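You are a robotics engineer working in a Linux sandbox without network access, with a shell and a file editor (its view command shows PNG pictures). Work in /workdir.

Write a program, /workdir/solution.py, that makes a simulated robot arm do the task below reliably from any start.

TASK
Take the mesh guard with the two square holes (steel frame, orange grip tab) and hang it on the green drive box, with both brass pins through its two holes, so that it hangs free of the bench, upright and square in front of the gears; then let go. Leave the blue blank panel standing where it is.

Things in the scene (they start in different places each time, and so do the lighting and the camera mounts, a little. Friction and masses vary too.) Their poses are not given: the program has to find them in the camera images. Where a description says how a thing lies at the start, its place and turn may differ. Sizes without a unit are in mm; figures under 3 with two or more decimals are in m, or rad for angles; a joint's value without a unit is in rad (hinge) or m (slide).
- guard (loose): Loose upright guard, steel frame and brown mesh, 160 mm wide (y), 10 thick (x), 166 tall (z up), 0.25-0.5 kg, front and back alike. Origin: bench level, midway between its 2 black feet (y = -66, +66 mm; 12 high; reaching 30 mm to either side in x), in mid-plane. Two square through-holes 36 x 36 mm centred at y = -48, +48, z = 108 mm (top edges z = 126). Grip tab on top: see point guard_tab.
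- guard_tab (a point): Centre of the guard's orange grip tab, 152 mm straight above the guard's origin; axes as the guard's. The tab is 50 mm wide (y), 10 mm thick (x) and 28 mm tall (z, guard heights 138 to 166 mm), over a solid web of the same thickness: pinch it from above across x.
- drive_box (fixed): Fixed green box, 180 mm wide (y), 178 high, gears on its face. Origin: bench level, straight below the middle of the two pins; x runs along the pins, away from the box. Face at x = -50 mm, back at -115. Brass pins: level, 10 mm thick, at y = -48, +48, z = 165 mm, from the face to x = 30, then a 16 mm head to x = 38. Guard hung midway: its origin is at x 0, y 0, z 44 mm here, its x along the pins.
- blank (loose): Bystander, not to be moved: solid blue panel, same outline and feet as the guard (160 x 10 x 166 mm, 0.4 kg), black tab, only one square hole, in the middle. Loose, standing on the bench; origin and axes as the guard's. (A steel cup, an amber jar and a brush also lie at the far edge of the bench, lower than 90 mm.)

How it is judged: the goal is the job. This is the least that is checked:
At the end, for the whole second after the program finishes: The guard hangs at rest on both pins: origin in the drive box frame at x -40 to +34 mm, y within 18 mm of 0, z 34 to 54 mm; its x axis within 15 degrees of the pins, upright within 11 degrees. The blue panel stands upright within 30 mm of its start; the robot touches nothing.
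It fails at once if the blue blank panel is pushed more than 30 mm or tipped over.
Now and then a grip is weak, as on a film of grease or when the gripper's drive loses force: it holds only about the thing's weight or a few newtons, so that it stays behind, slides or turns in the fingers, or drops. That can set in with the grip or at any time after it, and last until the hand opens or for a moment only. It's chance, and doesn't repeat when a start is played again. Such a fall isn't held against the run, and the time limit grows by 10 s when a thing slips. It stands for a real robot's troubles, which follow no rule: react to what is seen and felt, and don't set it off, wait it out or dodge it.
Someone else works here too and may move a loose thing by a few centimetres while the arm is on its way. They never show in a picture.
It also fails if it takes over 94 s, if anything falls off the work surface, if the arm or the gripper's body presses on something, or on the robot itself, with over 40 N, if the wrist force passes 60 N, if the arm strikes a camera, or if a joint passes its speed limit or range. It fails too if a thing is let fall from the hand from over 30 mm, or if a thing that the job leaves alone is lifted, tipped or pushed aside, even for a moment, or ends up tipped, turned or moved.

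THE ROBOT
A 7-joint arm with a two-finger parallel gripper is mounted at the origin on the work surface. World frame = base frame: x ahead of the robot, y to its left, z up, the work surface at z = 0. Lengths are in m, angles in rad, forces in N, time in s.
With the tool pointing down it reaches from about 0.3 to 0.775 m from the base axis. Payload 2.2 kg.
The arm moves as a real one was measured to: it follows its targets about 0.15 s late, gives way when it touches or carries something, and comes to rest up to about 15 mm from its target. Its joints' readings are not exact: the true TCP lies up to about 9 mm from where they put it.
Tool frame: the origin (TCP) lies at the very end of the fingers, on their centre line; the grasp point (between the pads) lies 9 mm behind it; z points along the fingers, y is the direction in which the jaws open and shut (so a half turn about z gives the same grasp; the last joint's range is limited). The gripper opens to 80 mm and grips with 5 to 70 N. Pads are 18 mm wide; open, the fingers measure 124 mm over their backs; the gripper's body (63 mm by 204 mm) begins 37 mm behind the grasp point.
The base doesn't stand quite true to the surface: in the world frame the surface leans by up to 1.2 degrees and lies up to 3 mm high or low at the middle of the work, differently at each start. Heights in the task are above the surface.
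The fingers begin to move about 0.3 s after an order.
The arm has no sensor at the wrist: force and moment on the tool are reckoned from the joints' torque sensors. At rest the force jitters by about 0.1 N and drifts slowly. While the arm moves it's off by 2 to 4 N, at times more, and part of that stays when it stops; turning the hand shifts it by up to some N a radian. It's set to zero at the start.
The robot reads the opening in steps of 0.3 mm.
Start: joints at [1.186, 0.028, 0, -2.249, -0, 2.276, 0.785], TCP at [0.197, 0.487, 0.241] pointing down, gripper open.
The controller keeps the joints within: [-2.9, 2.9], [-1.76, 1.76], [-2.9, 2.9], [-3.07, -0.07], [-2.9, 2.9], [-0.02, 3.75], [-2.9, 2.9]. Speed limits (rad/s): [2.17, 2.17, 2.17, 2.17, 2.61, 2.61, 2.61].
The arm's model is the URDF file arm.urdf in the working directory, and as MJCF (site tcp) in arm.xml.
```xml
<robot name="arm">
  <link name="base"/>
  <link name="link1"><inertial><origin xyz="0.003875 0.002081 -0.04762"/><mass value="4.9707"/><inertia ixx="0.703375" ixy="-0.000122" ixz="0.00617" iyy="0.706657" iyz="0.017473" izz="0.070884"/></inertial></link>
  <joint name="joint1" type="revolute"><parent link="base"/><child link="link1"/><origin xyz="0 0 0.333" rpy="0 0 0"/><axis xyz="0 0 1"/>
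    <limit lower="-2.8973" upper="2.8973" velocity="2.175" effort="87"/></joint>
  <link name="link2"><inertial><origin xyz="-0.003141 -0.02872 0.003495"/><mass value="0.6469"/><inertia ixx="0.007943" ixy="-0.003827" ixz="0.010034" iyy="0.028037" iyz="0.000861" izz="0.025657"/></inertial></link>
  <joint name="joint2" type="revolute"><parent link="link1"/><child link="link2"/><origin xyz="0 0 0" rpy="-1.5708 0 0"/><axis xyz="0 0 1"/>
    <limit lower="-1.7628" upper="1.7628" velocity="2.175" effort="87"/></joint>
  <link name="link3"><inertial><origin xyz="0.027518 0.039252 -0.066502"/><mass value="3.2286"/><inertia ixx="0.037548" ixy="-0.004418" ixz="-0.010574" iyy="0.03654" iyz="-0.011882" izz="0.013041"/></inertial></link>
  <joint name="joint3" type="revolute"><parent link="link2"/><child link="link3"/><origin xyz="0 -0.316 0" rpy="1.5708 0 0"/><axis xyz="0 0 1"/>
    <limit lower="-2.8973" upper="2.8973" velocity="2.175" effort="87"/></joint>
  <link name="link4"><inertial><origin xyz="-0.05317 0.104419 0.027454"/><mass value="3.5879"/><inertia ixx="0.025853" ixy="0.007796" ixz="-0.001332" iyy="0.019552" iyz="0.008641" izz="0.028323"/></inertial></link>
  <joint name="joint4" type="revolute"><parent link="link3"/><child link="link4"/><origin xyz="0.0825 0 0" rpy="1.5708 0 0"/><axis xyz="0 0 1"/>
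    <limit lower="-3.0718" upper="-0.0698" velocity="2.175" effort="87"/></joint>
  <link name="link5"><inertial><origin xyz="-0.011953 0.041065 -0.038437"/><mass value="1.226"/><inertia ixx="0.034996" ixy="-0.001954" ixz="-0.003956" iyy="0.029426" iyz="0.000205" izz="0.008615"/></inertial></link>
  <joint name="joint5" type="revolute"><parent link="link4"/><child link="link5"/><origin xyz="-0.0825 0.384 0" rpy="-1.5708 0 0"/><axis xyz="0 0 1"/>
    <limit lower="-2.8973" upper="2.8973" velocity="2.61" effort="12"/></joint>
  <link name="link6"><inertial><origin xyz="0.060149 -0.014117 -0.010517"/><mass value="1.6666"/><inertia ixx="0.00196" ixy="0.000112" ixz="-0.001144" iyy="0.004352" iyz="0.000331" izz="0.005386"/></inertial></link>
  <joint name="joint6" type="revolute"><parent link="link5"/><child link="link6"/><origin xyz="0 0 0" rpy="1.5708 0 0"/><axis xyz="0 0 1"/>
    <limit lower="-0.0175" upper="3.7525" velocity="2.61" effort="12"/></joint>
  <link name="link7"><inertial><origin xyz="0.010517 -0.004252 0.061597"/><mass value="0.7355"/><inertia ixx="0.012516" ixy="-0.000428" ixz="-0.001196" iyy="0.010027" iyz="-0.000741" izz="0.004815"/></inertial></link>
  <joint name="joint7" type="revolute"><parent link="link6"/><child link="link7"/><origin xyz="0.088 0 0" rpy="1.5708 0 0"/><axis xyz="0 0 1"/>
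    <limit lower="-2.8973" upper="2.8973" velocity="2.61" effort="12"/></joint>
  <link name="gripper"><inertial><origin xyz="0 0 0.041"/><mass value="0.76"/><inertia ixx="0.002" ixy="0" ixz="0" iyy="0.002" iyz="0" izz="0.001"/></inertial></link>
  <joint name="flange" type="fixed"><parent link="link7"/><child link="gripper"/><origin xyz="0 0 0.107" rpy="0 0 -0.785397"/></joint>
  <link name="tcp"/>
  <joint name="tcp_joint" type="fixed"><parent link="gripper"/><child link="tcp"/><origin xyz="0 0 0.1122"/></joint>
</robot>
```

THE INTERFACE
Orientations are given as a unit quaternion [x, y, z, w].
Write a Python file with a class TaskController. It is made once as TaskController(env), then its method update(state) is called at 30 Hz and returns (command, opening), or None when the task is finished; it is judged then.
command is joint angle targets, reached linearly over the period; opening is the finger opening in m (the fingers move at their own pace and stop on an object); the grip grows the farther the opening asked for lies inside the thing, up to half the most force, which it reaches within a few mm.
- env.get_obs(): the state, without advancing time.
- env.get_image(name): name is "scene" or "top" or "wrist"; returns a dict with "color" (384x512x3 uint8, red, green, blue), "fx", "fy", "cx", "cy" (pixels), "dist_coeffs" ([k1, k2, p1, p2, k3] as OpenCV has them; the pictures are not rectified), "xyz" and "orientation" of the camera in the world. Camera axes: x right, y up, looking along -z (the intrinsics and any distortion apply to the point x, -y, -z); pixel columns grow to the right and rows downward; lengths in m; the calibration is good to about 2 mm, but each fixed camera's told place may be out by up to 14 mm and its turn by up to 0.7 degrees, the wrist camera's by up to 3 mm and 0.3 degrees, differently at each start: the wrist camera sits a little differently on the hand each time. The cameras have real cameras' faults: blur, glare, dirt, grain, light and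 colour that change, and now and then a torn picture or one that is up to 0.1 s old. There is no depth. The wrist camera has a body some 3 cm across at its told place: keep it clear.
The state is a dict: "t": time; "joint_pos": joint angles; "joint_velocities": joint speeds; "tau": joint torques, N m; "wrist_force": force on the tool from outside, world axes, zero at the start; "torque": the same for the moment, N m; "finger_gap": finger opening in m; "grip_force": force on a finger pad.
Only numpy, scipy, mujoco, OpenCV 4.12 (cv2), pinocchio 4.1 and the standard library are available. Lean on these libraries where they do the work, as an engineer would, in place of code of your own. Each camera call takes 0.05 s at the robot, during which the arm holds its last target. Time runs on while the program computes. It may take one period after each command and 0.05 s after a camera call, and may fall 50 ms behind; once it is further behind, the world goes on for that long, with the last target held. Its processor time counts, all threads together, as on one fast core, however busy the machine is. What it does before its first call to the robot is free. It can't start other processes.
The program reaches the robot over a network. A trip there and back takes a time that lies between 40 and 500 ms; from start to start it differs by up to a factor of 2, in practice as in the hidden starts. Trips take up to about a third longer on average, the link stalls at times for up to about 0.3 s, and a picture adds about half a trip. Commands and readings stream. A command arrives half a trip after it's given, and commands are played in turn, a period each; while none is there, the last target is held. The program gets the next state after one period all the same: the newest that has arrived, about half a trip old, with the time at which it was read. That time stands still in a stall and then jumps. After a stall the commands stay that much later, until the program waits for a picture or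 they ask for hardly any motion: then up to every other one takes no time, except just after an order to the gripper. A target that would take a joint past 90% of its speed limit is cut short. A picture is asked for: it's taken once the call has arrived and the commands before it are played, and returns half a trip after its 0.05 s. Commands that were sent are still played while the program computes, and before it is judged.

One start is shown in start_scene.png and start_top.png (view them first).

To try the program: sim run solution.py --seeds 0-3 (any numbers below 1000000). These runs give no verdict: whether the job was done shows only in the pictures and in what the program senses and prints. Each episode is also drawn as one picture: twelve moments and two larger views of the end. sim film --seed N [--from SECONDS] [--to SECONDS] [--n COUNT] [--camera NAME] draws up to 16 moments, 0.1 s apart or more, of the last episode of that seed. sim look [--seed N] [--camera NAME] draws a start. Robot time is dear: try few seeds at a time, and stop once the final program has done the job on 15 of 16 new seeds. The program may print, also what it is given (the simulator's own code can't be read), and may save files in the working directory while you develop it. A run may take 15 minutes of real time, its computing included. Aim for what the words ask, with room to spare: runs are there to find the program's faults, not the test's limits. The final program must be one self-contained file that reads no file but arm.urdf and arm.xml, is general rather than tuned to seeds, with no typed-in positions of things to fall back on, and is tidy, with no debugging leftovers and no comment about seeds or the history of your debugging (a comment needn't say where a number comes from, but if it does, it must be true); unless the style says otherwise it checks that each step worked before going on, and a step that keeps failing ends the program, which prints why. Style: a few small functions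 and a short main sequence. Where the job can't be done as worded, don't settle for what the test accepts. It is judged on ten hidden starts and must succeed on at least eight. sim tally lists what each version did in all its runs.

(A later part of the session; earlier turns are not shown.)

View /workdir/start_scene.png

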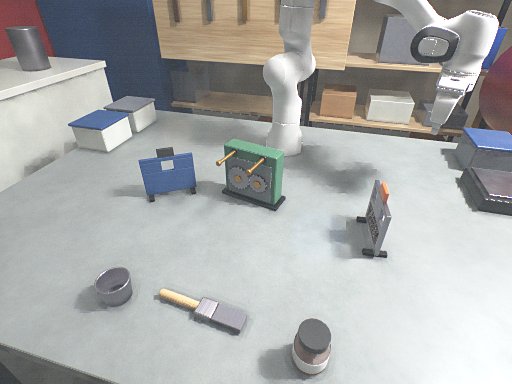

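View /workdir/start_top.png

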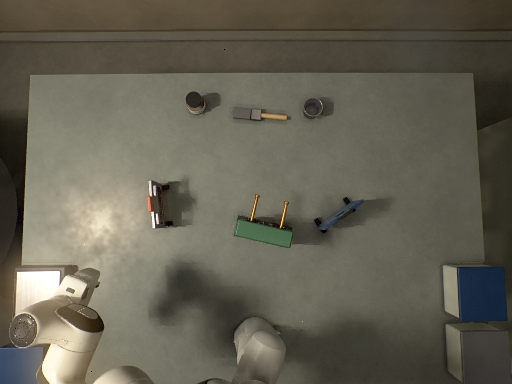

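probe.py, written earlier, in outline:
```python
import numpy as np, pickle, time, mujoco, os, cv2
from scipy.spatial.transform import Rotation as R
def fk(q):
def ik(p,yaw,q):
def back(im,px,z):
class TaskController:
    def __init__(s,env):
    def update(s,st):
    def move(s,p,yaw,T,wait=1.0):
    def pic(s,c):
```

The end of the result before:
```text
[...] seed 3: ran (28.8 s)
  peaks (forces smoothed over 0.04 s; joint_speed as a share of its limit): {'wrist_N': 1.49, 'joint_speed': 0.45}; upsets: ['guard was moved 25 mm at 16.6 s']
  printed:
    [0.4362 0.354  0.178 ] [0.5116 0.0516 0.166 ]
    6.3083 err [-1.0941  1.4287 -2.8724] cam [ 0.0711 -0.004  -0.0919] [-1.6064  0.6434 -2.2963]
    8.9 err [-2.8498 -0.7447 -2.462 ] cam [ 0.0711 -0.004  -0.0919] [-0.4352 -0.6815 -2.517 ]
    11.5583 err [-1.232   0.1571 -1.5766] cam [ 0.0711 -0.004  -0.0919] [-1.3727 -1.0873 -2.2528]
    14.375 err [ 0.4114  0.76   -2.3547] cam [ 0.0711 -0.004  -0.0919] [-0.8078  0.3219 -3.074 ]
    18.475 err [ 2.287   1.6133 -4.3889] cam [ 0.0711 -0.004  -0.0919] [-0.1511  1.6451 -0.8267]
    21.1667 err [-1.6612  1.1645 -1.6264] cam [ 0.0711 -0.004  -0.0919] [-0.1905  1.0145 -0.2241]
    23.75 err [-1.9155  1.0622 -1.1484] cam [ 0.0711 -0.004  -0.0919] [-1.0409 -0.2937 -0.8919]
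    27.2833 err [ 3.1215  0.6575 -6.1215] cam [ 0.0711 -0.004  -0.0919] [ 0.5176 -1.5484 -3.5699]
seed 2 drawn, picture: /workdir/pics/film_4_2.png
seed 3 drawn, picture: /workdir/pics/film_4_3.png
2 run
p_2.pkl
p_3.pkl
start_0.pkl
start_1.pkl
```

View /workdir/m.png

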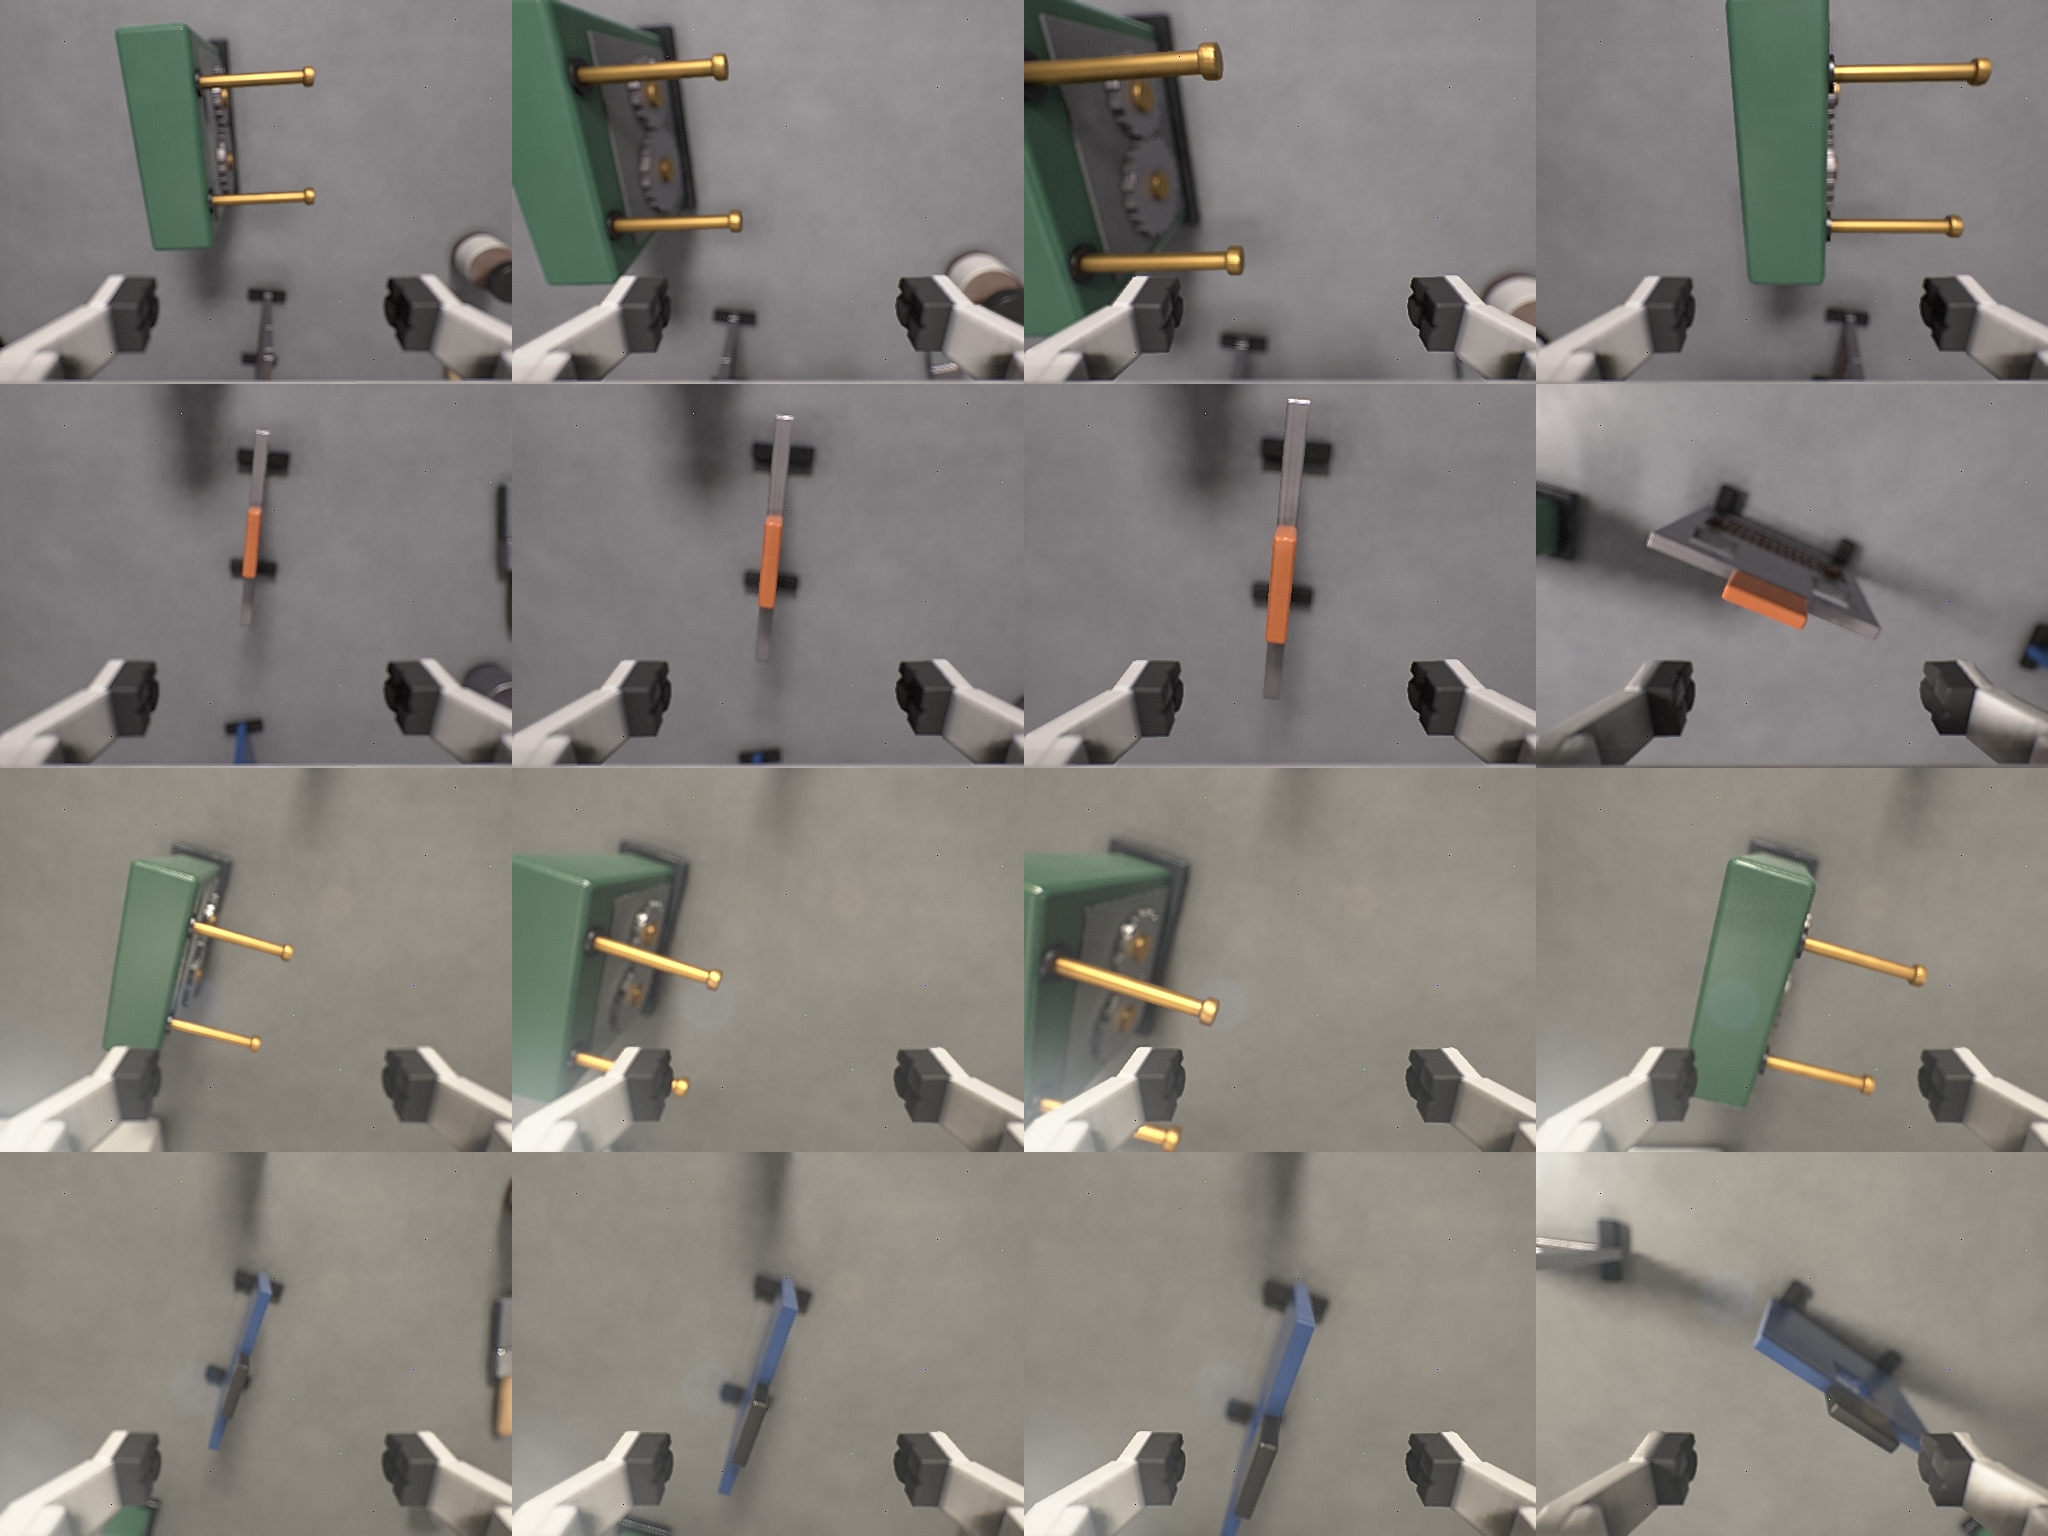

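```bash
cd /workdir; mkdir -p looks; for s in $(seq 1 28); do for c in top scene; do f=$(sim look --seed $s --camera $c | awk '{print $2}'); mv $f looks/${c}_$s.png; done; done; python3 -c "
import cv2,numpy as np
im=[cv2.imread(f'looks/top_{i}.png')[60:340,70:450] for i in range(9,29)]
cv2.imwrite('m.png',np.vstack([np.hstack(im[i:i+5]) for i in range(0,20,5)]))
im=[cv2.imread(f'looks/scene_{i}.png')[80:,30:480] for i in range(9,25)]
cv2.imwrite('m2.png',np.vstack([np.hstack(im[i:i+4]) for i in range(0,16,4)]))"
```

View /workdir/m.png

View /workdir/m2.png

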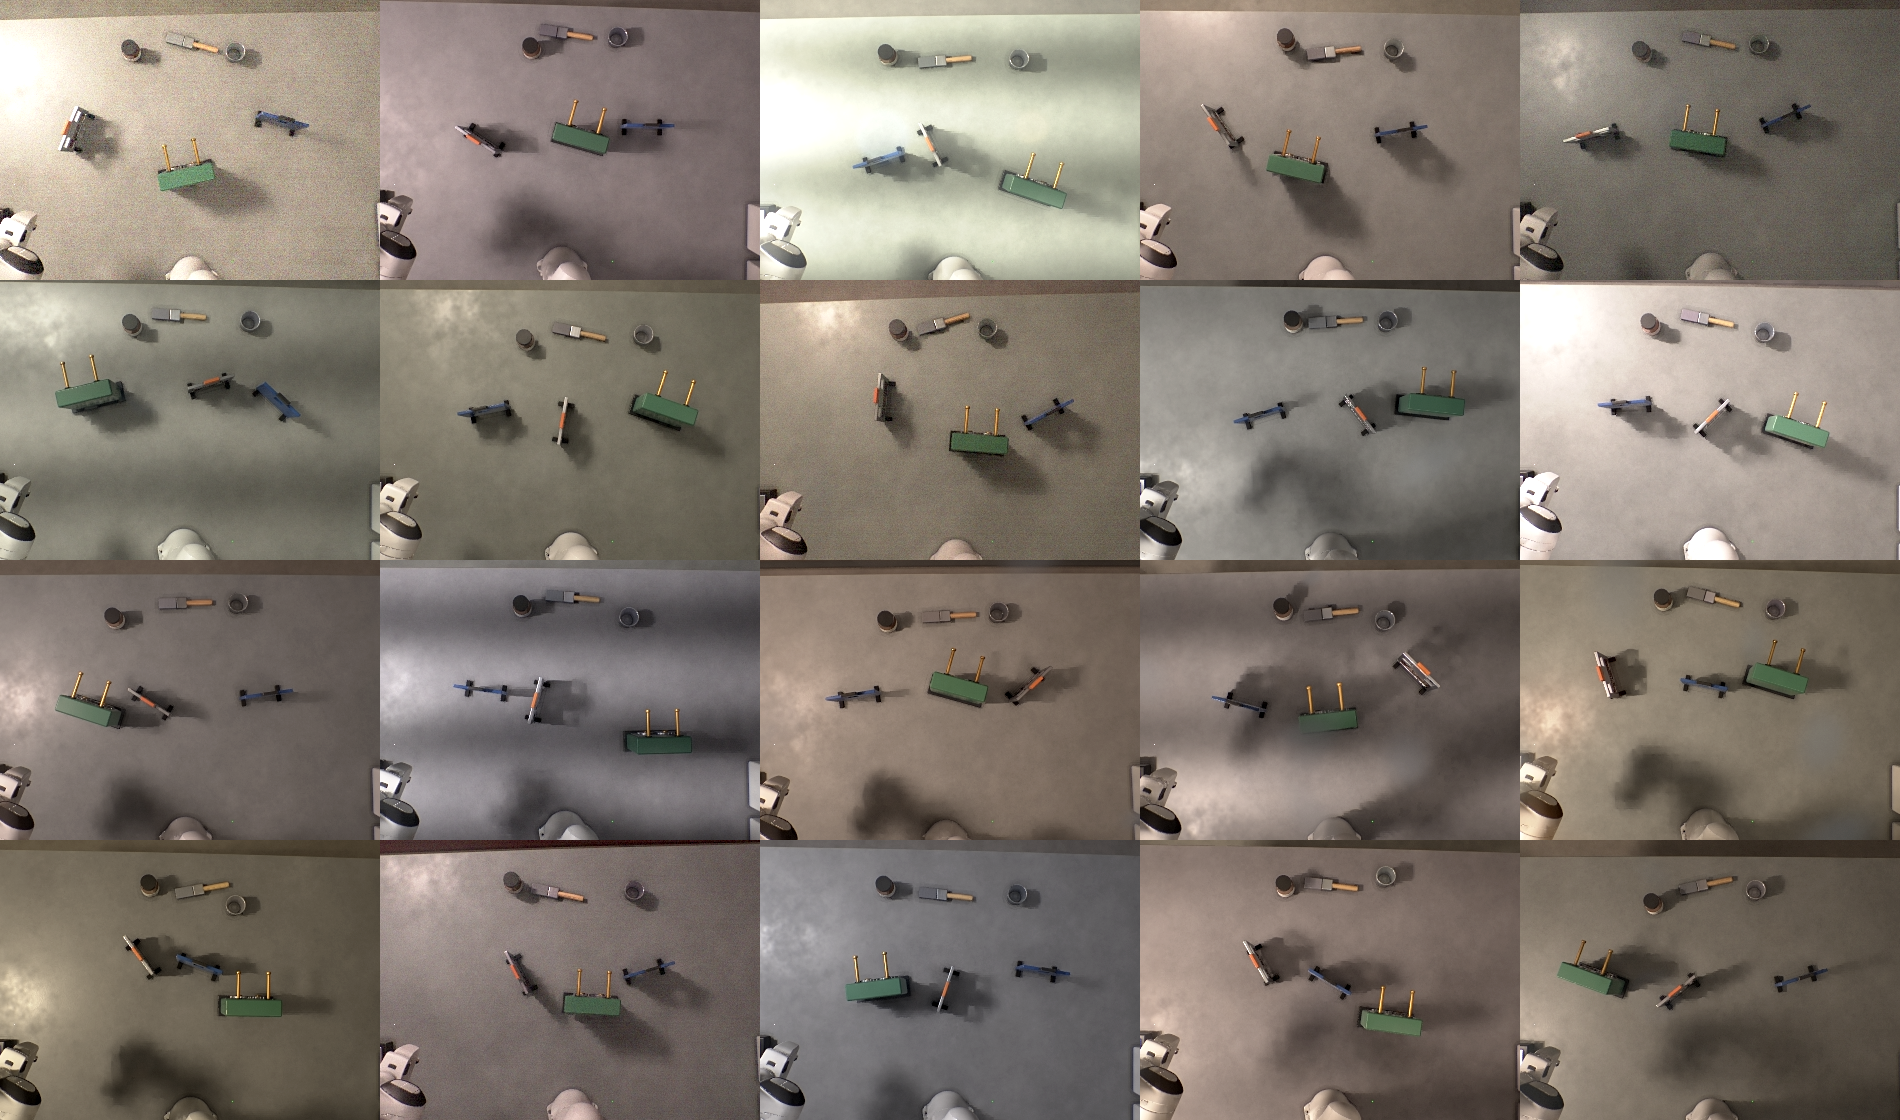

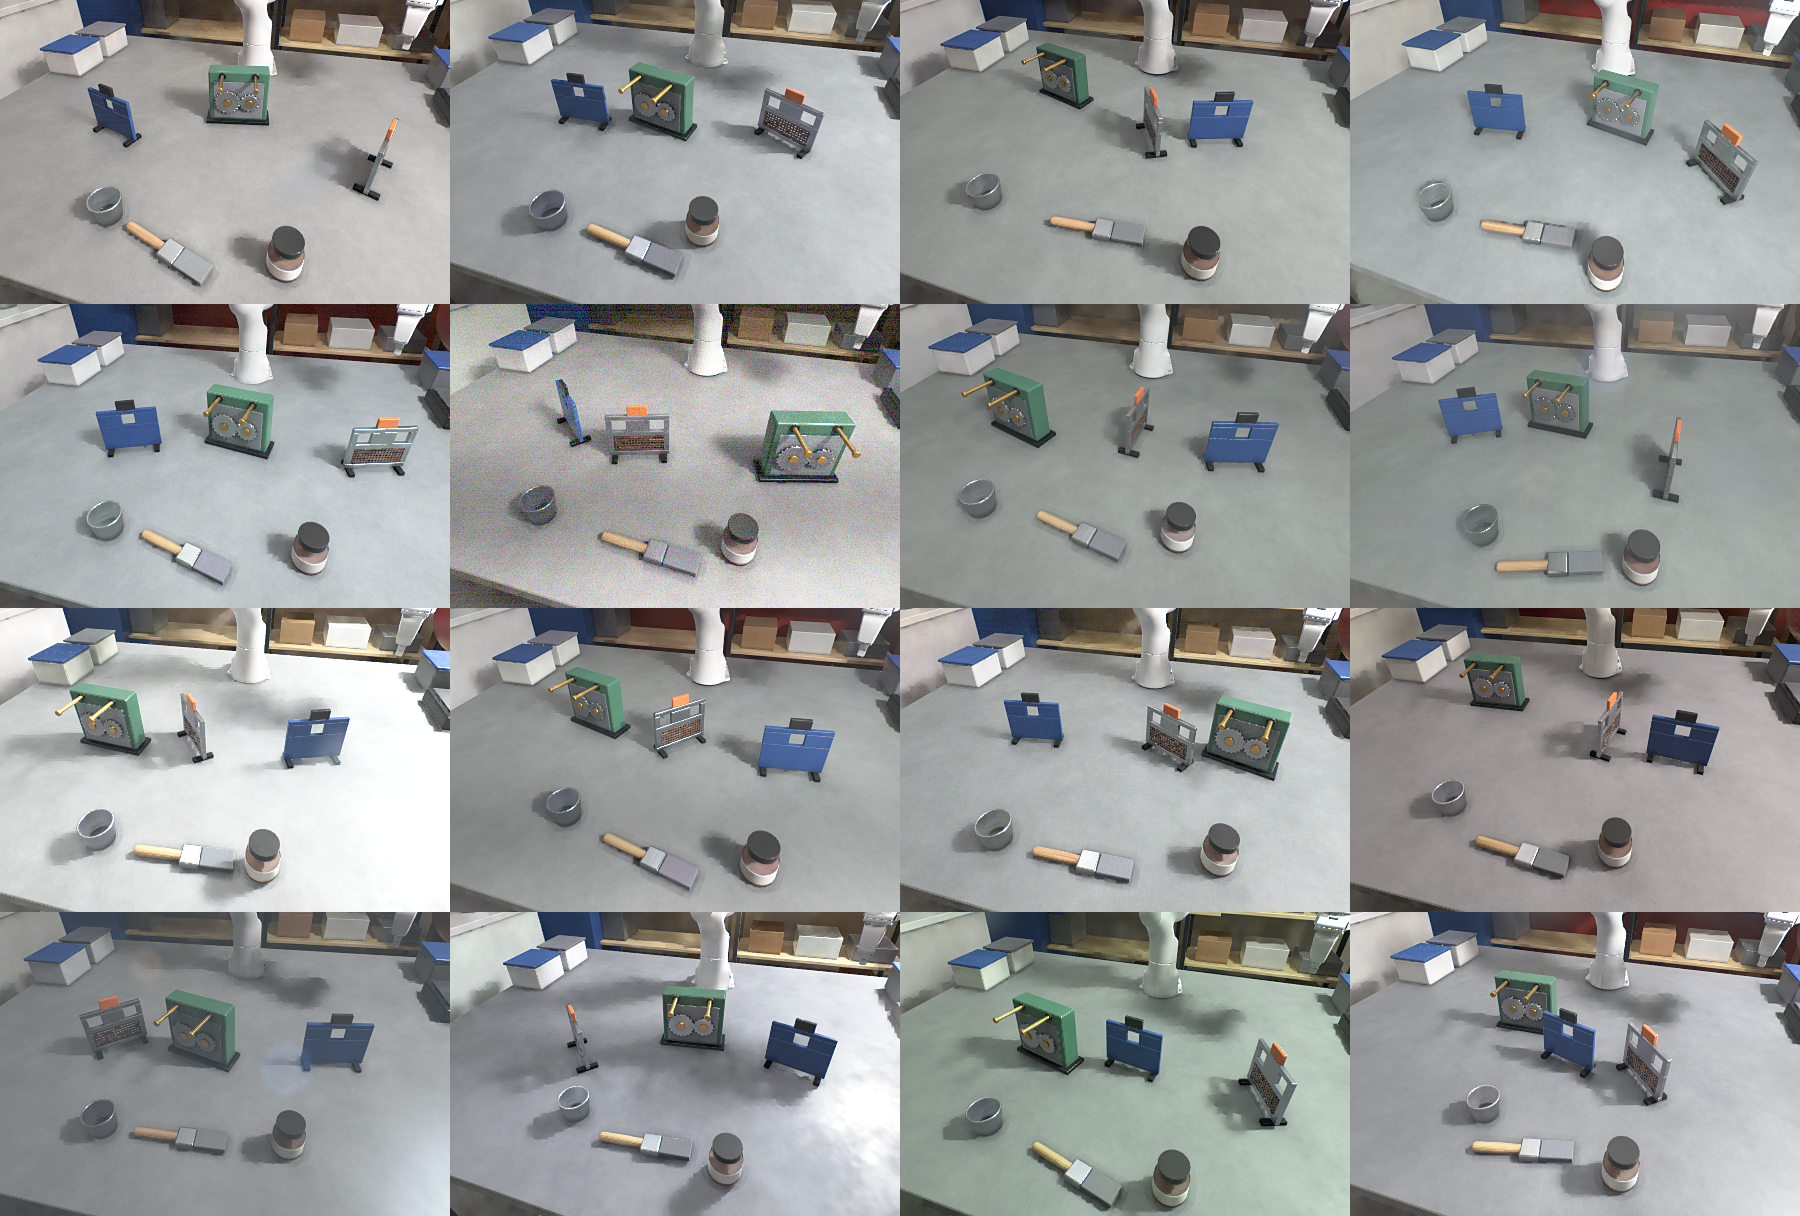

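```bash
cd /workdir; cat > col.py <<'E'
import cv2,numpy as np,pickle
def hs(c):
    c=cv2.GaussianBlur(c.astype(np.float32),(0,0),.8); b=np.median(c[96:288:4,128:384:4].reshape(-1,3),0); c=c/b
    h,s,v=cv2.split(cv2.cvtColor(c,cv2.COLOR_RGB2HSV)); return h,s*v/(v+.1),v,b
def rep(c):
    h,s,v,b=hs(c); o=[]
    for n,lo,hi in (('warm',-5,60),('green',100,175),('blue',195,250)):
        m=((h>lo)&(h<hi)&(s>.25)).astype(np.uint8)
        k,l,st,ce=cv2.connectedComponentsWithStats(m)
        for i in np.argsort(-st[:,4])[1:7]:
            if st[i,4]>20 and 110<ce[i,0]<440 and ce[i,1]<300: o.append('%s(%d,%d)a%d h%.0f s%.2f'%(n[0],*ce[i],st[i,4],np.median(h[l==i]),np.percentile(s[l==i],75)))
    print(b.round(),*o,sep=' | ')
for i in range(1,29): print(i,end=' '); rep(cv2.imread(f'looks/top_{i}.png')[...,::-1])
for k in (2,3):
    for im in pickle.load(open(f'data/p_{k}.pkl','rb'))[1][2:]: rep(im['color'])
o=[]
for i in range(1,29):
    c=cv2.imread(f'looks/top_{i}.png'); g=np.log(cv2.GaussianBlur(c.astype(np.float32).mean(2),(0,0),1.3)+10)
    e=np.hypot(cv2.Sobel(g,-1,1,0),cv2.Sobel(g,-1,0,1))/8
    c[e>.06]=(0,255,255); c[e>.09]=(0,0,255); o.append(c[60:300,110:430])
cv2.imwrite('m.png',np.vstack([np.hstack(o[i:i+6]) for i in range(0,24,6)]))
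E
python3 col.py
```

View /workdir/m.png

```text
1 [138. 135. 130.] | w(278,103)a87 h33 s0.31 | w(278,188)a80 h20 s0.45 | w(183,159)a77 h33 s0.37 | w(155,169)a77 h33 s0.37 | g(176,186)a789 h145 s0.29 | b(317,193)a74 h221 s0.40 | b(347,187)a69 h221 s0.41
2 [107. 101.  88.] | w(271,98)a162 h32 s0.33 | w(381,235)a149 h37 s0.44 | w(353,226)a139 h38 s0.42 | w(152,190)a93 h20 s0.49 | w(202,109)a64 h24 s0.34 | g(353,247)a277 h137 s0.27 | g(331,242)a100 h145 s0.28 | g(380,252)a60 h138 s0.27 | b(262,197)a76 h222 s0.45 | b(231,188)a73 h224 s0.44
3 [116. 116. 114.] | w(274,100)a147 h32 s0.35 | w(131,182)a95 h36 s0.37 | w(160,181)a93 h39 s0.39 | b(341,196)a96 h222 s0.40 | b(376,190)a54 h223 s0.43
4 [111. 107.  95.] | w(266,116)a152 h29 s0.37 | w(330,184)a118 h36 s0.45 | w(302,175)a114 h36 s0.47 | w(194,201)a103 h16 s0.50 | g(310,200)a696 h136 s0.27 | b(231,171)a92 h221 s0.45 | b(263,172)a84 h219 s0.46
5 [138. 139. 147.] | w(270,98)a108 h34 s0.30 | w(274,183)a96 h42 s0.38 | w(304,186)a96 h42 s0.37 | w(314,156)a86 h16 s0.51 | g(286,207)a799 h145 s0.31 | b(193,210)a93 h221 s0.40 | b(164,195)a53 h221 s0.35
6 [118. 104.  95.] | w(325,51)a12101 h32 s0.38 | w(262,104)a166 h30 s0.37 | w(244,200)a146 h36 s0.48 | w(214,197)a120 h35 s0.42 | w(339,200)a109 h20 s0.53 | g(227,220)a660 h145 s0.29 | b(181,175)a247 h226 s0.39
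7 [124. 114. 104.] | w(287,103)a168 h33 s0.39 | w(278,190)a124 h40 s0.44 | w(249,182)a106 h40 s0.44 | w(141,195)a100 h20 s0.55 | g(259,207)a818 h141 s0.30 | b(346,202)a412 h222 s0.41
8 [101.  96.  91.] | w(263,34)a35751 h3 s0.79 | w(260,104)a174 h28 s0.39 | w(316,206)a151 h36 s0.47 | g(341,223)a437 h137 s0.27 | g(314,226)a43 h138 s0.26 | b(197,175)a89 h222 s0.43 | b(165,172)a71 h223 s0.41
9 [189. 173. 155.] | w(265,211)a90 h38 s0.38 | w(274,106)a88 h35 s0.28 | w(236,217)a80 h40 s0.37 | w(136,187)a46 h18 s0.40 | g(255,236)a753 h151 s0.29 | b(341,177)a121 h224 s0.36 | b(368,184)a64 h225 s0.36
10 [135. 120. 119.] | w(269,95)a150 h32 s0.37 | w(290,181)a125 h38 s0.42 | w(262,172)a109 h38 s0.42 | w(162,199)a81 h18 s0.48 | w(223,113)a30 h22 s0.27 | g(270,197)a736 h143 s0.29 | b(322,185)a92 h222 s0.40 | b(355,185)a54 h223 s0.44
11 [203. 206. 183.] | w(268,118)a96 h26 s0.30 | w(142,14)a85 h2 s0.32 | w(368,234)a50 h38 s0.31 | w(339,225)a48 h37 s0.30 | w(239,204)a44 h19 s0.33 | b(201,214)a92 h223 s0.34 | b(170,224)a37 h224 s0.31
12 [136. 123. 114.] | w(278,110)a144 h27 s0.39 | w(244,210)a115 h34 s0.44 | w(215,202)a98 h33 s0.43 | w(143,183)a90 h20 s0.51 | g(224,228)a706 h142 s0.28 | b(316,192)a59 h223 s0.37 | b(348,187)a43 h222 s0.39
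13 [106. 100.  91.] | w(272,103)a141 h31 s0.37 | w(265,182)a116 h38 s0.42 | w(235,177)a85 h35 s0.36 | w(132,194)a60 h16 s0.41 | g(247,202)a802 h144 s0.31 | b(321,181)a72 h226 s0.37 | b(351,168)a41 h226 s0.37
14 [119. 116. 104.] | w(267,15)a4986 h25 s0.56 | w(262,96)a105 h32 s0.30 | w(163,147)a83 h36 s0.37 | w(281,160)a83 h18 s0.50 | w(134,154)a72 h35 s0.35 | b(347,180)a469 h222 s0.43
15 [120. 114.  99.] | w(282,116)a130 h29 s0.31 | w(379,172)a125 h38 s0.39 | w(351,162)a113 h39 s0.38 | w(252,200)a90 h16 s0.49 | g(358,188)a767 h151 s0.29 | b(184,186)a72 h225 s0.35 | b(156,192)a64 h224 s0.36
16 [130. 119. 104.] | w(267,98)a138 h29 s0.37 | w(306,201)a119 h36 s0.43 | w(276,199)a111 h35 s0.42 | w(185,175)a73 h12 s0.47 | g(290,222)a598 h140 s0.28 | b(345,198)a100 h226 s0.40 | b(374,183)a62 h227 s0.39
17 [126. 123. 118.] | w(278,100)a148 h31 s0.35 | w(382,163)a119 h35 s0.43 | w(352,160)a110 h35 s0.42 | w(290,193)a96 h17 s0.52 | g(365,184)a795 h147 s0.30 | b(203,189)a62 h222 s0.38 | b(172,199)a59 h222 s0.37
18 [186. 174. 165.] | w(270,102)a67 h40 s0.27 | w(262,195)a57 h24 s0.39 | w(343,184)a43 h42 s0.30 | w(371,193)a38 h42 s0.29 | g(350,210)a632 h147 s0.26 | b(186,181)a51 h224 s0.36 | b(155,184)a36 h226 s0.33
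19 [111. 102.  96.] | w(268,102)a149 h28 s0.38 | w(174,194)a125 h39 s0.40 | w(217,200)a92 h15 s0.49 | b(320,196)a78 h223 s0.39 | b(354,191)a51 h223 s0.41
20 [108. 104. 107.] | w(275,98)a137 h35 s0.36 | w(337,223)a125 h37 s0.46 | w(366,222)a122 h36 s0.43 | w(224,199)a73 h22 s0.48 | g(349,243)a859 h145 s0.30 | b(183,190)a63 h221 s0.39 | b(151,186)a45 h221 s0.36
21 [132. 116. 103.] | w(273,114)a136 h29 s0.34 | w(345,182)a115 h20 s0.55 | w(288,169)a110 h35 s0.44 | g(268,186)a854 h141 s0.31 | b(177,192)a63 h224 s0.39 | b(144,197)a53 h226 s0.35
22 [101.  91.  86.] | w(274,111)a164 h34 s0.36 | w(239,198)a154 h38 s0.45 | w(270,195)a151 h38 s0.43 | w(353,168)a102 h23 s0.57 | g(275,219)a277 h140 s0.29 | b(149,198)a40 h221 s0.37 | b(180,207)a39 h224 s0.34
23 [128. 117. 102.] | w(276,101)a160 h34 s0.33 | w(349,161)a112 h37 s0.44 | w(321,151)a90 h36 s0.42 | g(329,177)a793 h144 s0.31 | b(269,186)a77 h223 s0.45 | b(237,180)a68 h223 s0.42
24 [104.  95.  80.] | w(285,106)a172 h36 s0.35 | w(337,205)a143 h37 s0.42 | w(307,203)a137 h37 s0.42 | g(324,227)a811 h143 s0.31 | b(281,189)a120 h221 s0.48 | b(254,178)a105 h221 s0.48
25 [119. 107. 103.] | w(311,31)a17462 h4 s0.62 | w(260,116)a151 h28 s0.33 | w(298,204)a118 h36 s0.41 | g(281,225)a723 h142 s0.29 | b(324,193)a65 h221 s0.37 | b(355,184)a47 h223 s0.36
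26 [108. 106. 108.] | w(256,21)a5428 h22 s0.58 | w(269,116)a134 h33 s0.34 | w(195,184)a95 h38 s0.38 | w(255,209)a83 h20 s0.50 | w(166,188)a80 h37 s0.39 | g(184,209)a799 h146 s0.28 | b(337,187)a110 h222 s0.41 | b(371,192)a54 h223 s0.43
27 [122. 109.  99.] | w(261,33)a5515 h25 s0.68 | w(274,106)a163 h34 s0.36 | w(311,219)a152 h40 s0.43 | w(340,224)a148 h39 s0.43 | g(320,242)a596 h139 s0.27 | b(273,209)a75 h222 s0.42 | b(245,193)a69 h222 s0.42
28 [98. 89. 78.] | w(269,101)a154 h31 s0.35 | w(155,183)a136 h36 s0.46 | w(225,210)a82 h16 s0.48 | w(129,172)a77 h35 s0.40 | g(137,197)a605 h151 s0.27 | b(335,202)a80 h223 s0.37 | b(369,191)a37 h226 s0.37
[128. 124. 124.] | w(254,79)a1702 h37 s0.50 | w(263,197)a1205 h38 s0.49 | w(229,159)a104 h34 s0.39 | g(164,127)a12397 h142 s0.27
[143. 139. 140.] | w(140,73)a3280 h37 s0.50 | w(164,222)a1991 h38 s0.50 | w(154,169)a265 h35 s0.44
[142. 138. 139.] | w(137,261)a3221 h38 s0.51 | w(134,185)a450 h36 s0.45
[128. 124. 125.] | w(379,72)a2843 h37 s0.52 | w(363,225)a1888 h38 s0.51 | g(246,143)a20011 h141 s0.27
[127. 123. 124.] | w(251,159)a1127 h20 s0.59
[128. 123. 125.] | w(257,177)a1795 h21 s0.60
[129. 124. 125.] | w(256,199)a2805 h21 s0.61
[136. 128. 129.] | w(229,215)a2774 h19 s0.58 | w(295,189)a47 h20 s0.31 | w(179,139)a22 h16 s0.27
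[141. 137. 126.] | w(243,171)a1205 h37 s0.44 | w(217,265)a982 h39 s0.41 | w(198,205)a29 h31 s0.30
[149. 143. 133.] | w(142,192)a1702 h36 s0.43 | w(137,164)a207 h32 s0.37 | w(124,225)a110 h32 s0.32
[149. 143. 133.] | w(115,178)a320 h32 s0.37
[141. 137. 126.] | w(330,192)a1818 h35 s0.46
[142. 137. 128.] | b(255,166)a881 h222 s0.40 | b(217,280)a300 h223 s0.38 | b(228,223)a42 h223 s0.29
[143. 138. 129.] | b(263,188)a1650 h222 s0.40
[144. 139. 130.] | b(263,208)a2616 h222 s0.40
[153. 148. 139.] | b(256,210)a1273 h221 s0.40 | b(319,230)a382 h223 s0.32 | b(371,286)a269 h223 s0.30
```

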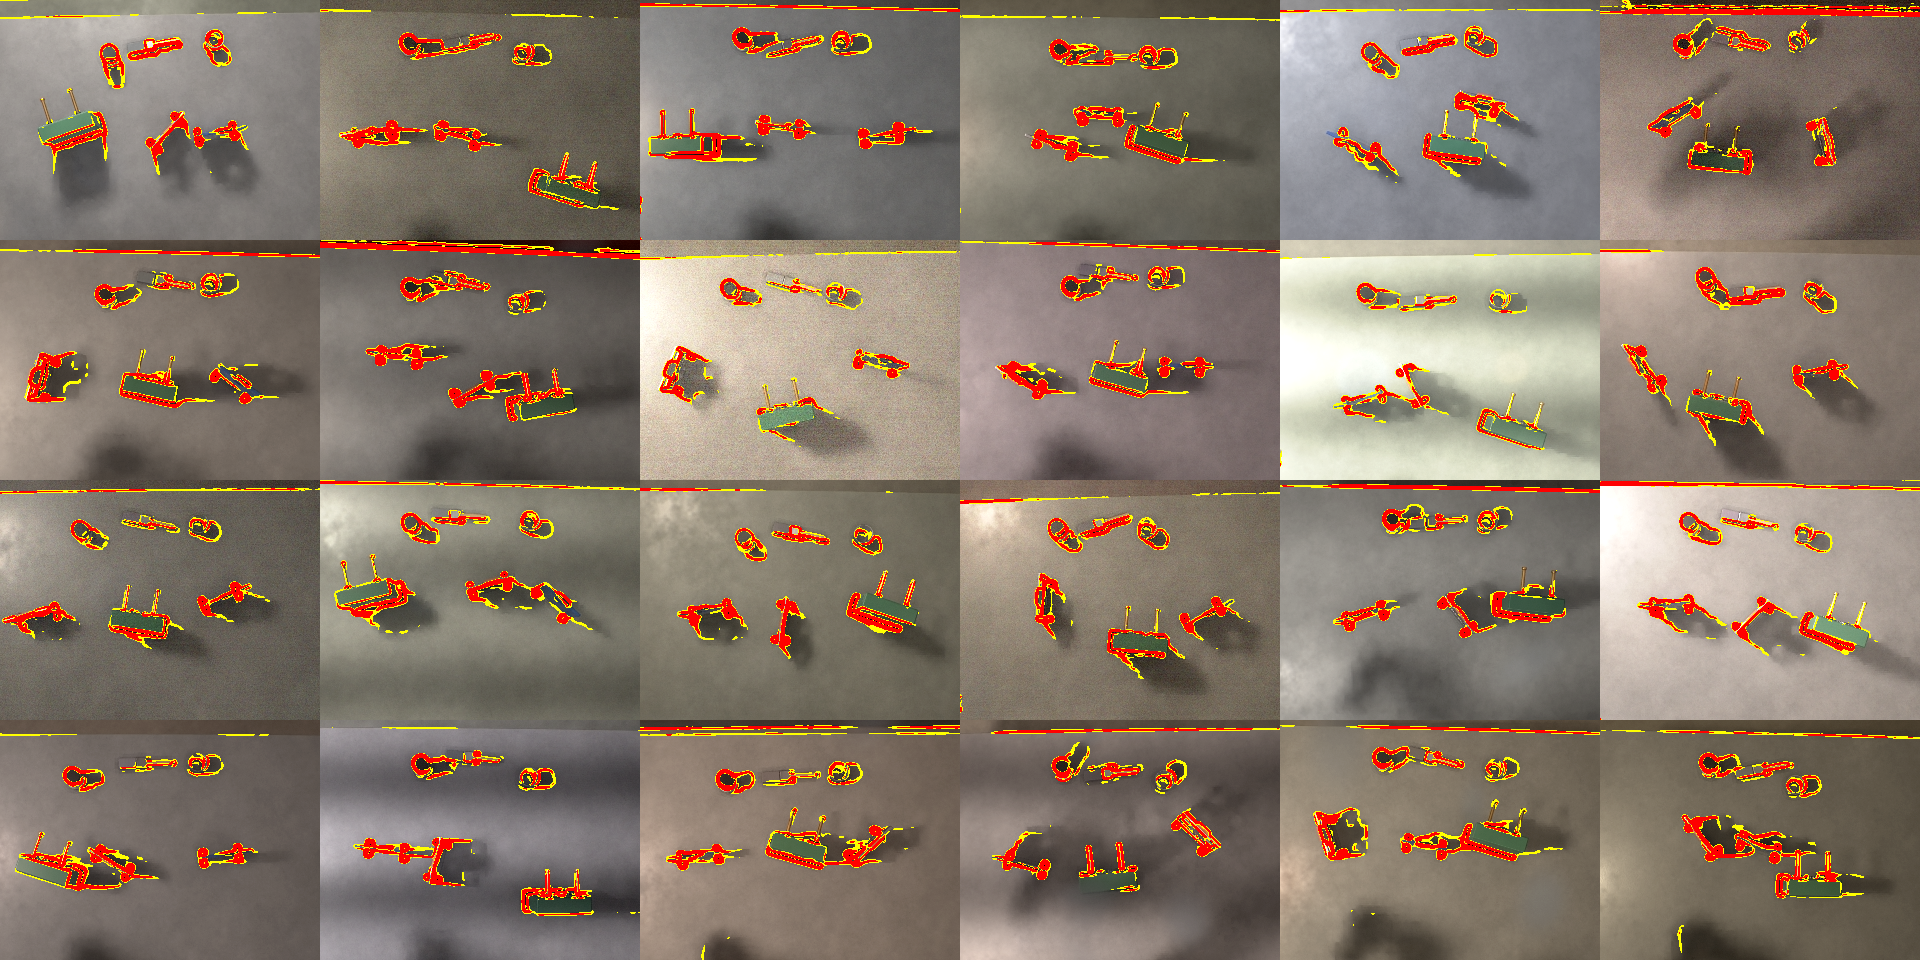

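```bash
cd /workdir; python3 -c "import matplotlib" ; cat > tr.py <<'E'
import pickle,numpy as np
from probe import *
l,ims=pickle.load(open('data/p_2.pkl','rb'))
for st,q in l[95:290:4]:
    a,Ra=fk(st['joint_pos']); b,Rb=fk(q)
    print('%.2f'%st['t'],(b*1e3).round(1),((a-b)*1e3).round(1),np.degrees(R.from_matrix(Ra@Rb.T).as_rotvec()).round(2),np.abs(st['joint_velocities']).max().round(3),st['wrist_force'].round(1))
E
python3 tr.py
```

```text
4.13 [503.7 356.7 330. ] [-78.6  14.6  -2. ] [ 1.23 -1.4  -1.11] 0.358 [-2.1 -1.1 -1.3]
4.28 [510.8 355.2 330. ] [-63.8  11.5  -2.1] [ 1.15 -1.42 -1.11] 0.362 [-0.9 -0.4 -2.2]
4.40 [514.7 354.3 330. ] [-49.9   8.6  -2.3] [ 1.08 -1.42 -1.1 ] 0.35 [-3.4 -1.8 -1. ]
4.53 [516.1 354.  330. ] [-34.9   5.8  -2.5] [ 0.99 -1.39 -1.08] 0.318 [-3.2 -1.9 -1.2]
4.65 [516.2 354.  330. ] [-23.2   3.7  -2.8] [ 0.91 -1.35 -1.06] 0.275 [-2.5  0.7 -1.3]
4.78 [516.2 354.  330. ] [-12.8   2.1  -3. ] [ 0.83 -1.28 -1.04] 0.212 [-2.7 -0.1 -1.6]
4.89 [516.2 354.  330. ] [-7.   1.4 -3.1] [ 0.77 -1.22 -1.02] 0.153 [-2.6  1.4 -1. ]
5.08 [516.2 354.  330. ] [-1.8  1.2 -3.1] [ 0.68 -1.12 -0.98] 0.06 [-1.9  0.  -2.1]
5.22 [516.2 354.  330. ] [-1.1  1.4 -3. ] [ 0.64 -1.07 -0.96] 0.015 [-2.2  0.6 -2.7]
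5.34 [516.2 354.  330. ] [-1.1  1.4 -2.9] [ 0.63 -1.05 -0.96] 0.004 [-2.1  0.6 -2.8]
5.46 [516.2 354.  330. ] [-1.1  1.4 -2.9] [ 0.62 -1.04 -0.96] 0.001 [-1.9  0.4 -2.4]
5.59 [516.2 354.  330. ] [-1.1  1.4 -2.9] [ 0.62 -1.04 -0.96] 0.001 [-1.8  0.5 -2.6]
6.36 [516.8 354.  329.5] [-1.7  1.4 -2.4] [ 0.62 -1.04 -0.95] 0.001 [-1.6  0.5 -2.5]
6.50 [522.3 354.  324.8] [-7.2  1.4  2.3] [ 0.62 -1.04 -0.95] 0.001 [-1.6  0.9 -2.5]
6.61 [534.5 354.  314.3] [-19.4   1.4  12.8] [ 0.62 -1.04 -0.95] 0.001 [-1.7  0.8 -2.6]
6.74 [551.2 354.  300. ] [-36.1   1.4  27.1] [ 0.62 -1.04 -0.95] 0.001 [-1.6  0.7 -2.3]
6.88 [567.9 354.  285.7] [-52.8   1.4  41.4] [ 0.62 -1.04 -0.95] 0.005 [-1.6  0.7 -2.2]
7.02 [580.1 354.  275.2] [-63.8   0.9  50.4] [ 0.55 -0.96 -0.94] 0.077 [-2.5  0.2 -1.1]
7.13 [585.6 354.  270.5] [-64.3  -0.9  49.7] [ 0.35 -0.69 -0.96] 0.219 [-1.9 -1.2 -2. ]
7.29 [586.2 354.  270. ] [-50.4  -4.3  35.3] [-0.12 -0.03 -1.01] 0.412 [-2.2 -1.9 -1.9]
7.34 [586.2 354.  270. ] [-44.3  -5.   29.4] [-0.24  0.13 -1.02] 0.446 [-2.  -1.5 -2. ]
7.56 [586.2 354.  270. ] [-17.9  -4.9   4.7] [-0.46  0.42 -1.03] 0.372 [-0.  -1.6 -3.2]
7.67 [586.2 354.  270. ] [-9.2 -3.7 -2.4] [-0.49  0.46 -1.02] 0.23 [ 0.6 -0.7 -1.7]
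7.84 [586.2 354.  270. ] [-3.8 -1.3 -4.1] [-0.36  0.23 -0.99] 0.039 [-0.3 -0.6 -2.4]
7.97 [586.2 354.  270. ] [-2.9 -0.8 -2.6] [-0.26  0.08 -0.98] 0.012 [ 0.2 -0.8 -2.1]
8.07 [586.2 354.  270. ] [-2.8 -0.7 -2.5] [-0.25  0.06 -0.98] 0.001 [-0.3 -0.8 -2.3]
8.16 [586.2 354.  270. ] [-2.8 -0.8 -2.5] [-0.26  0.06 -0.99] 0.001 [-0.3 -0.8 -2.6]
8.97 [586.2 354.  269.6] [-2.8 -0.7 -2. ] [-0.25  0.06 -0.99] 0.001 [-0.3 -0.9 -2.6]
9.09 [586.2 354.  265.7] [-2.9 -0.7  1.9] [-0.25  0.06 -0.98] 0.001 [-0.5 -0.7 -2.5]
9.20 [586.2 354.  256.9] [-2.8 -0.8 10.6] [-0.25  0.06 -0.99] 0.002 [-0.4 -0.8 -2.8]
9.33 [586.2 354.  245. ] [-2.8 -0.8 22.5] [-0.25  0.06 -0.99] 0.001 [-0.4 -0.7 -2.3]
9.49 [586.2 354.  233.1] [-2.8 -0.8 34.5] [-0.25  0.06 -0.98] 0.001 [-0.5 -0.7 -2.6]
9.57 [586.2 354.  224.3] [-2.9 -0.8 43. ] [-0.26  0.08 -0.98] 0.01 [-0.3 -0.7 -2. ]
9.71 [586.2 354.  220.4] [-3.2 -1.  43. ] [-0.44  0.35 -0.98] 0.076 [-0.7 -0.8 -0.7]
9.87 [586.2 354.  220. ] [-3.  -0.9 31.3] [-0.73  0.82 -0.98] 0.152 [-0.9 -0.3 -1.8]
9.99 [586.2 354.  220. ] [-2.4 -0.5 18. ] [-0.81  0.94 -0.98] 0.189 [-0.8 -0.3 -0.6]
10.12 [586.2 354.  220. ] [-1.9 -0.2  5.9] [-0.84  0.97 -0.97] 0.141 [-0.4  0.4 -1.6]
10.28 [586.2 354.  220. ] [-1.6 -0.  -0.9] [-0.82  0.93 -0.97] 0.05 [-0.5 -1.5 -2.3]
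10.39 [586.2 354.  220. ] [-1.4  0.1 -1.7] [-0.79  0.88 -0.97] 0.015 [-1.1 -1.2 -1.8]
10.53 [586.2 354.  220. ] [-1.3  0.1 -1.6] [-0.76  0.84 -0.98] 0.002 [-1.4 -1.1 -1.8]
10.68 [586.2 354.  220. ] [-1.2  0.2 -1.6] [-0.76  0.84 -0.97] 0.001 [-1.4 -1.1 -1.9]
10.78 [586.2 354.  220. ] [-1.2  0.2 -1.6] [-0.76  0.84 -0.97] 0.001 [-1.4 -1.1 -2. ]
11.62 [585.5 354.  220.3] [-0.6  0.2 -1.8] [-0.76  0.84 -0.97] 0.002 [-1.5 -0.9 -2.1]
11.77 [579.2 354.  222.7] [ 5.7  0.2 -4.3] [-0.76  0.84 -0.97] 0.001 [-1.4 -1.2 -2. ]
11.90 [564.  354.  228.5] [ 20.9   0.2 -10.1] [-0.76  0.84 -0.97] 0.001 [-1.6 -1.2 -2.1]
12.03 [541.1 354.  237.3] [ 43.8   0.2 -18.9] [-0.76  0.83 -0.97] 0.0 [-1.4 -1.1 -2. ]
12.12 [514.4 354.  247.6] [ 70.5   0.2 -29.2] [-0.76  0.84 -0.97] 0.003 [-1.5 -1.1 -2.1]
12.28 [489.  354.  257.4] [ 95.3   1.1 -39. ] [-0.72  0.86 -0.89] 0.015 [-0.9 -1.3 -2. ]
12.43 [469.6 354.  264.8] [110.3   2.6 -46.3] [-0.7   1.11 -0.61] 0.19 [-0.2 -2.4 -2.2]
Traceback (most recent call last):
  File "<string>", line 1, in <module>
    import matplotlib
ModuleNotFoundError: No module named 'matplotlib'
```

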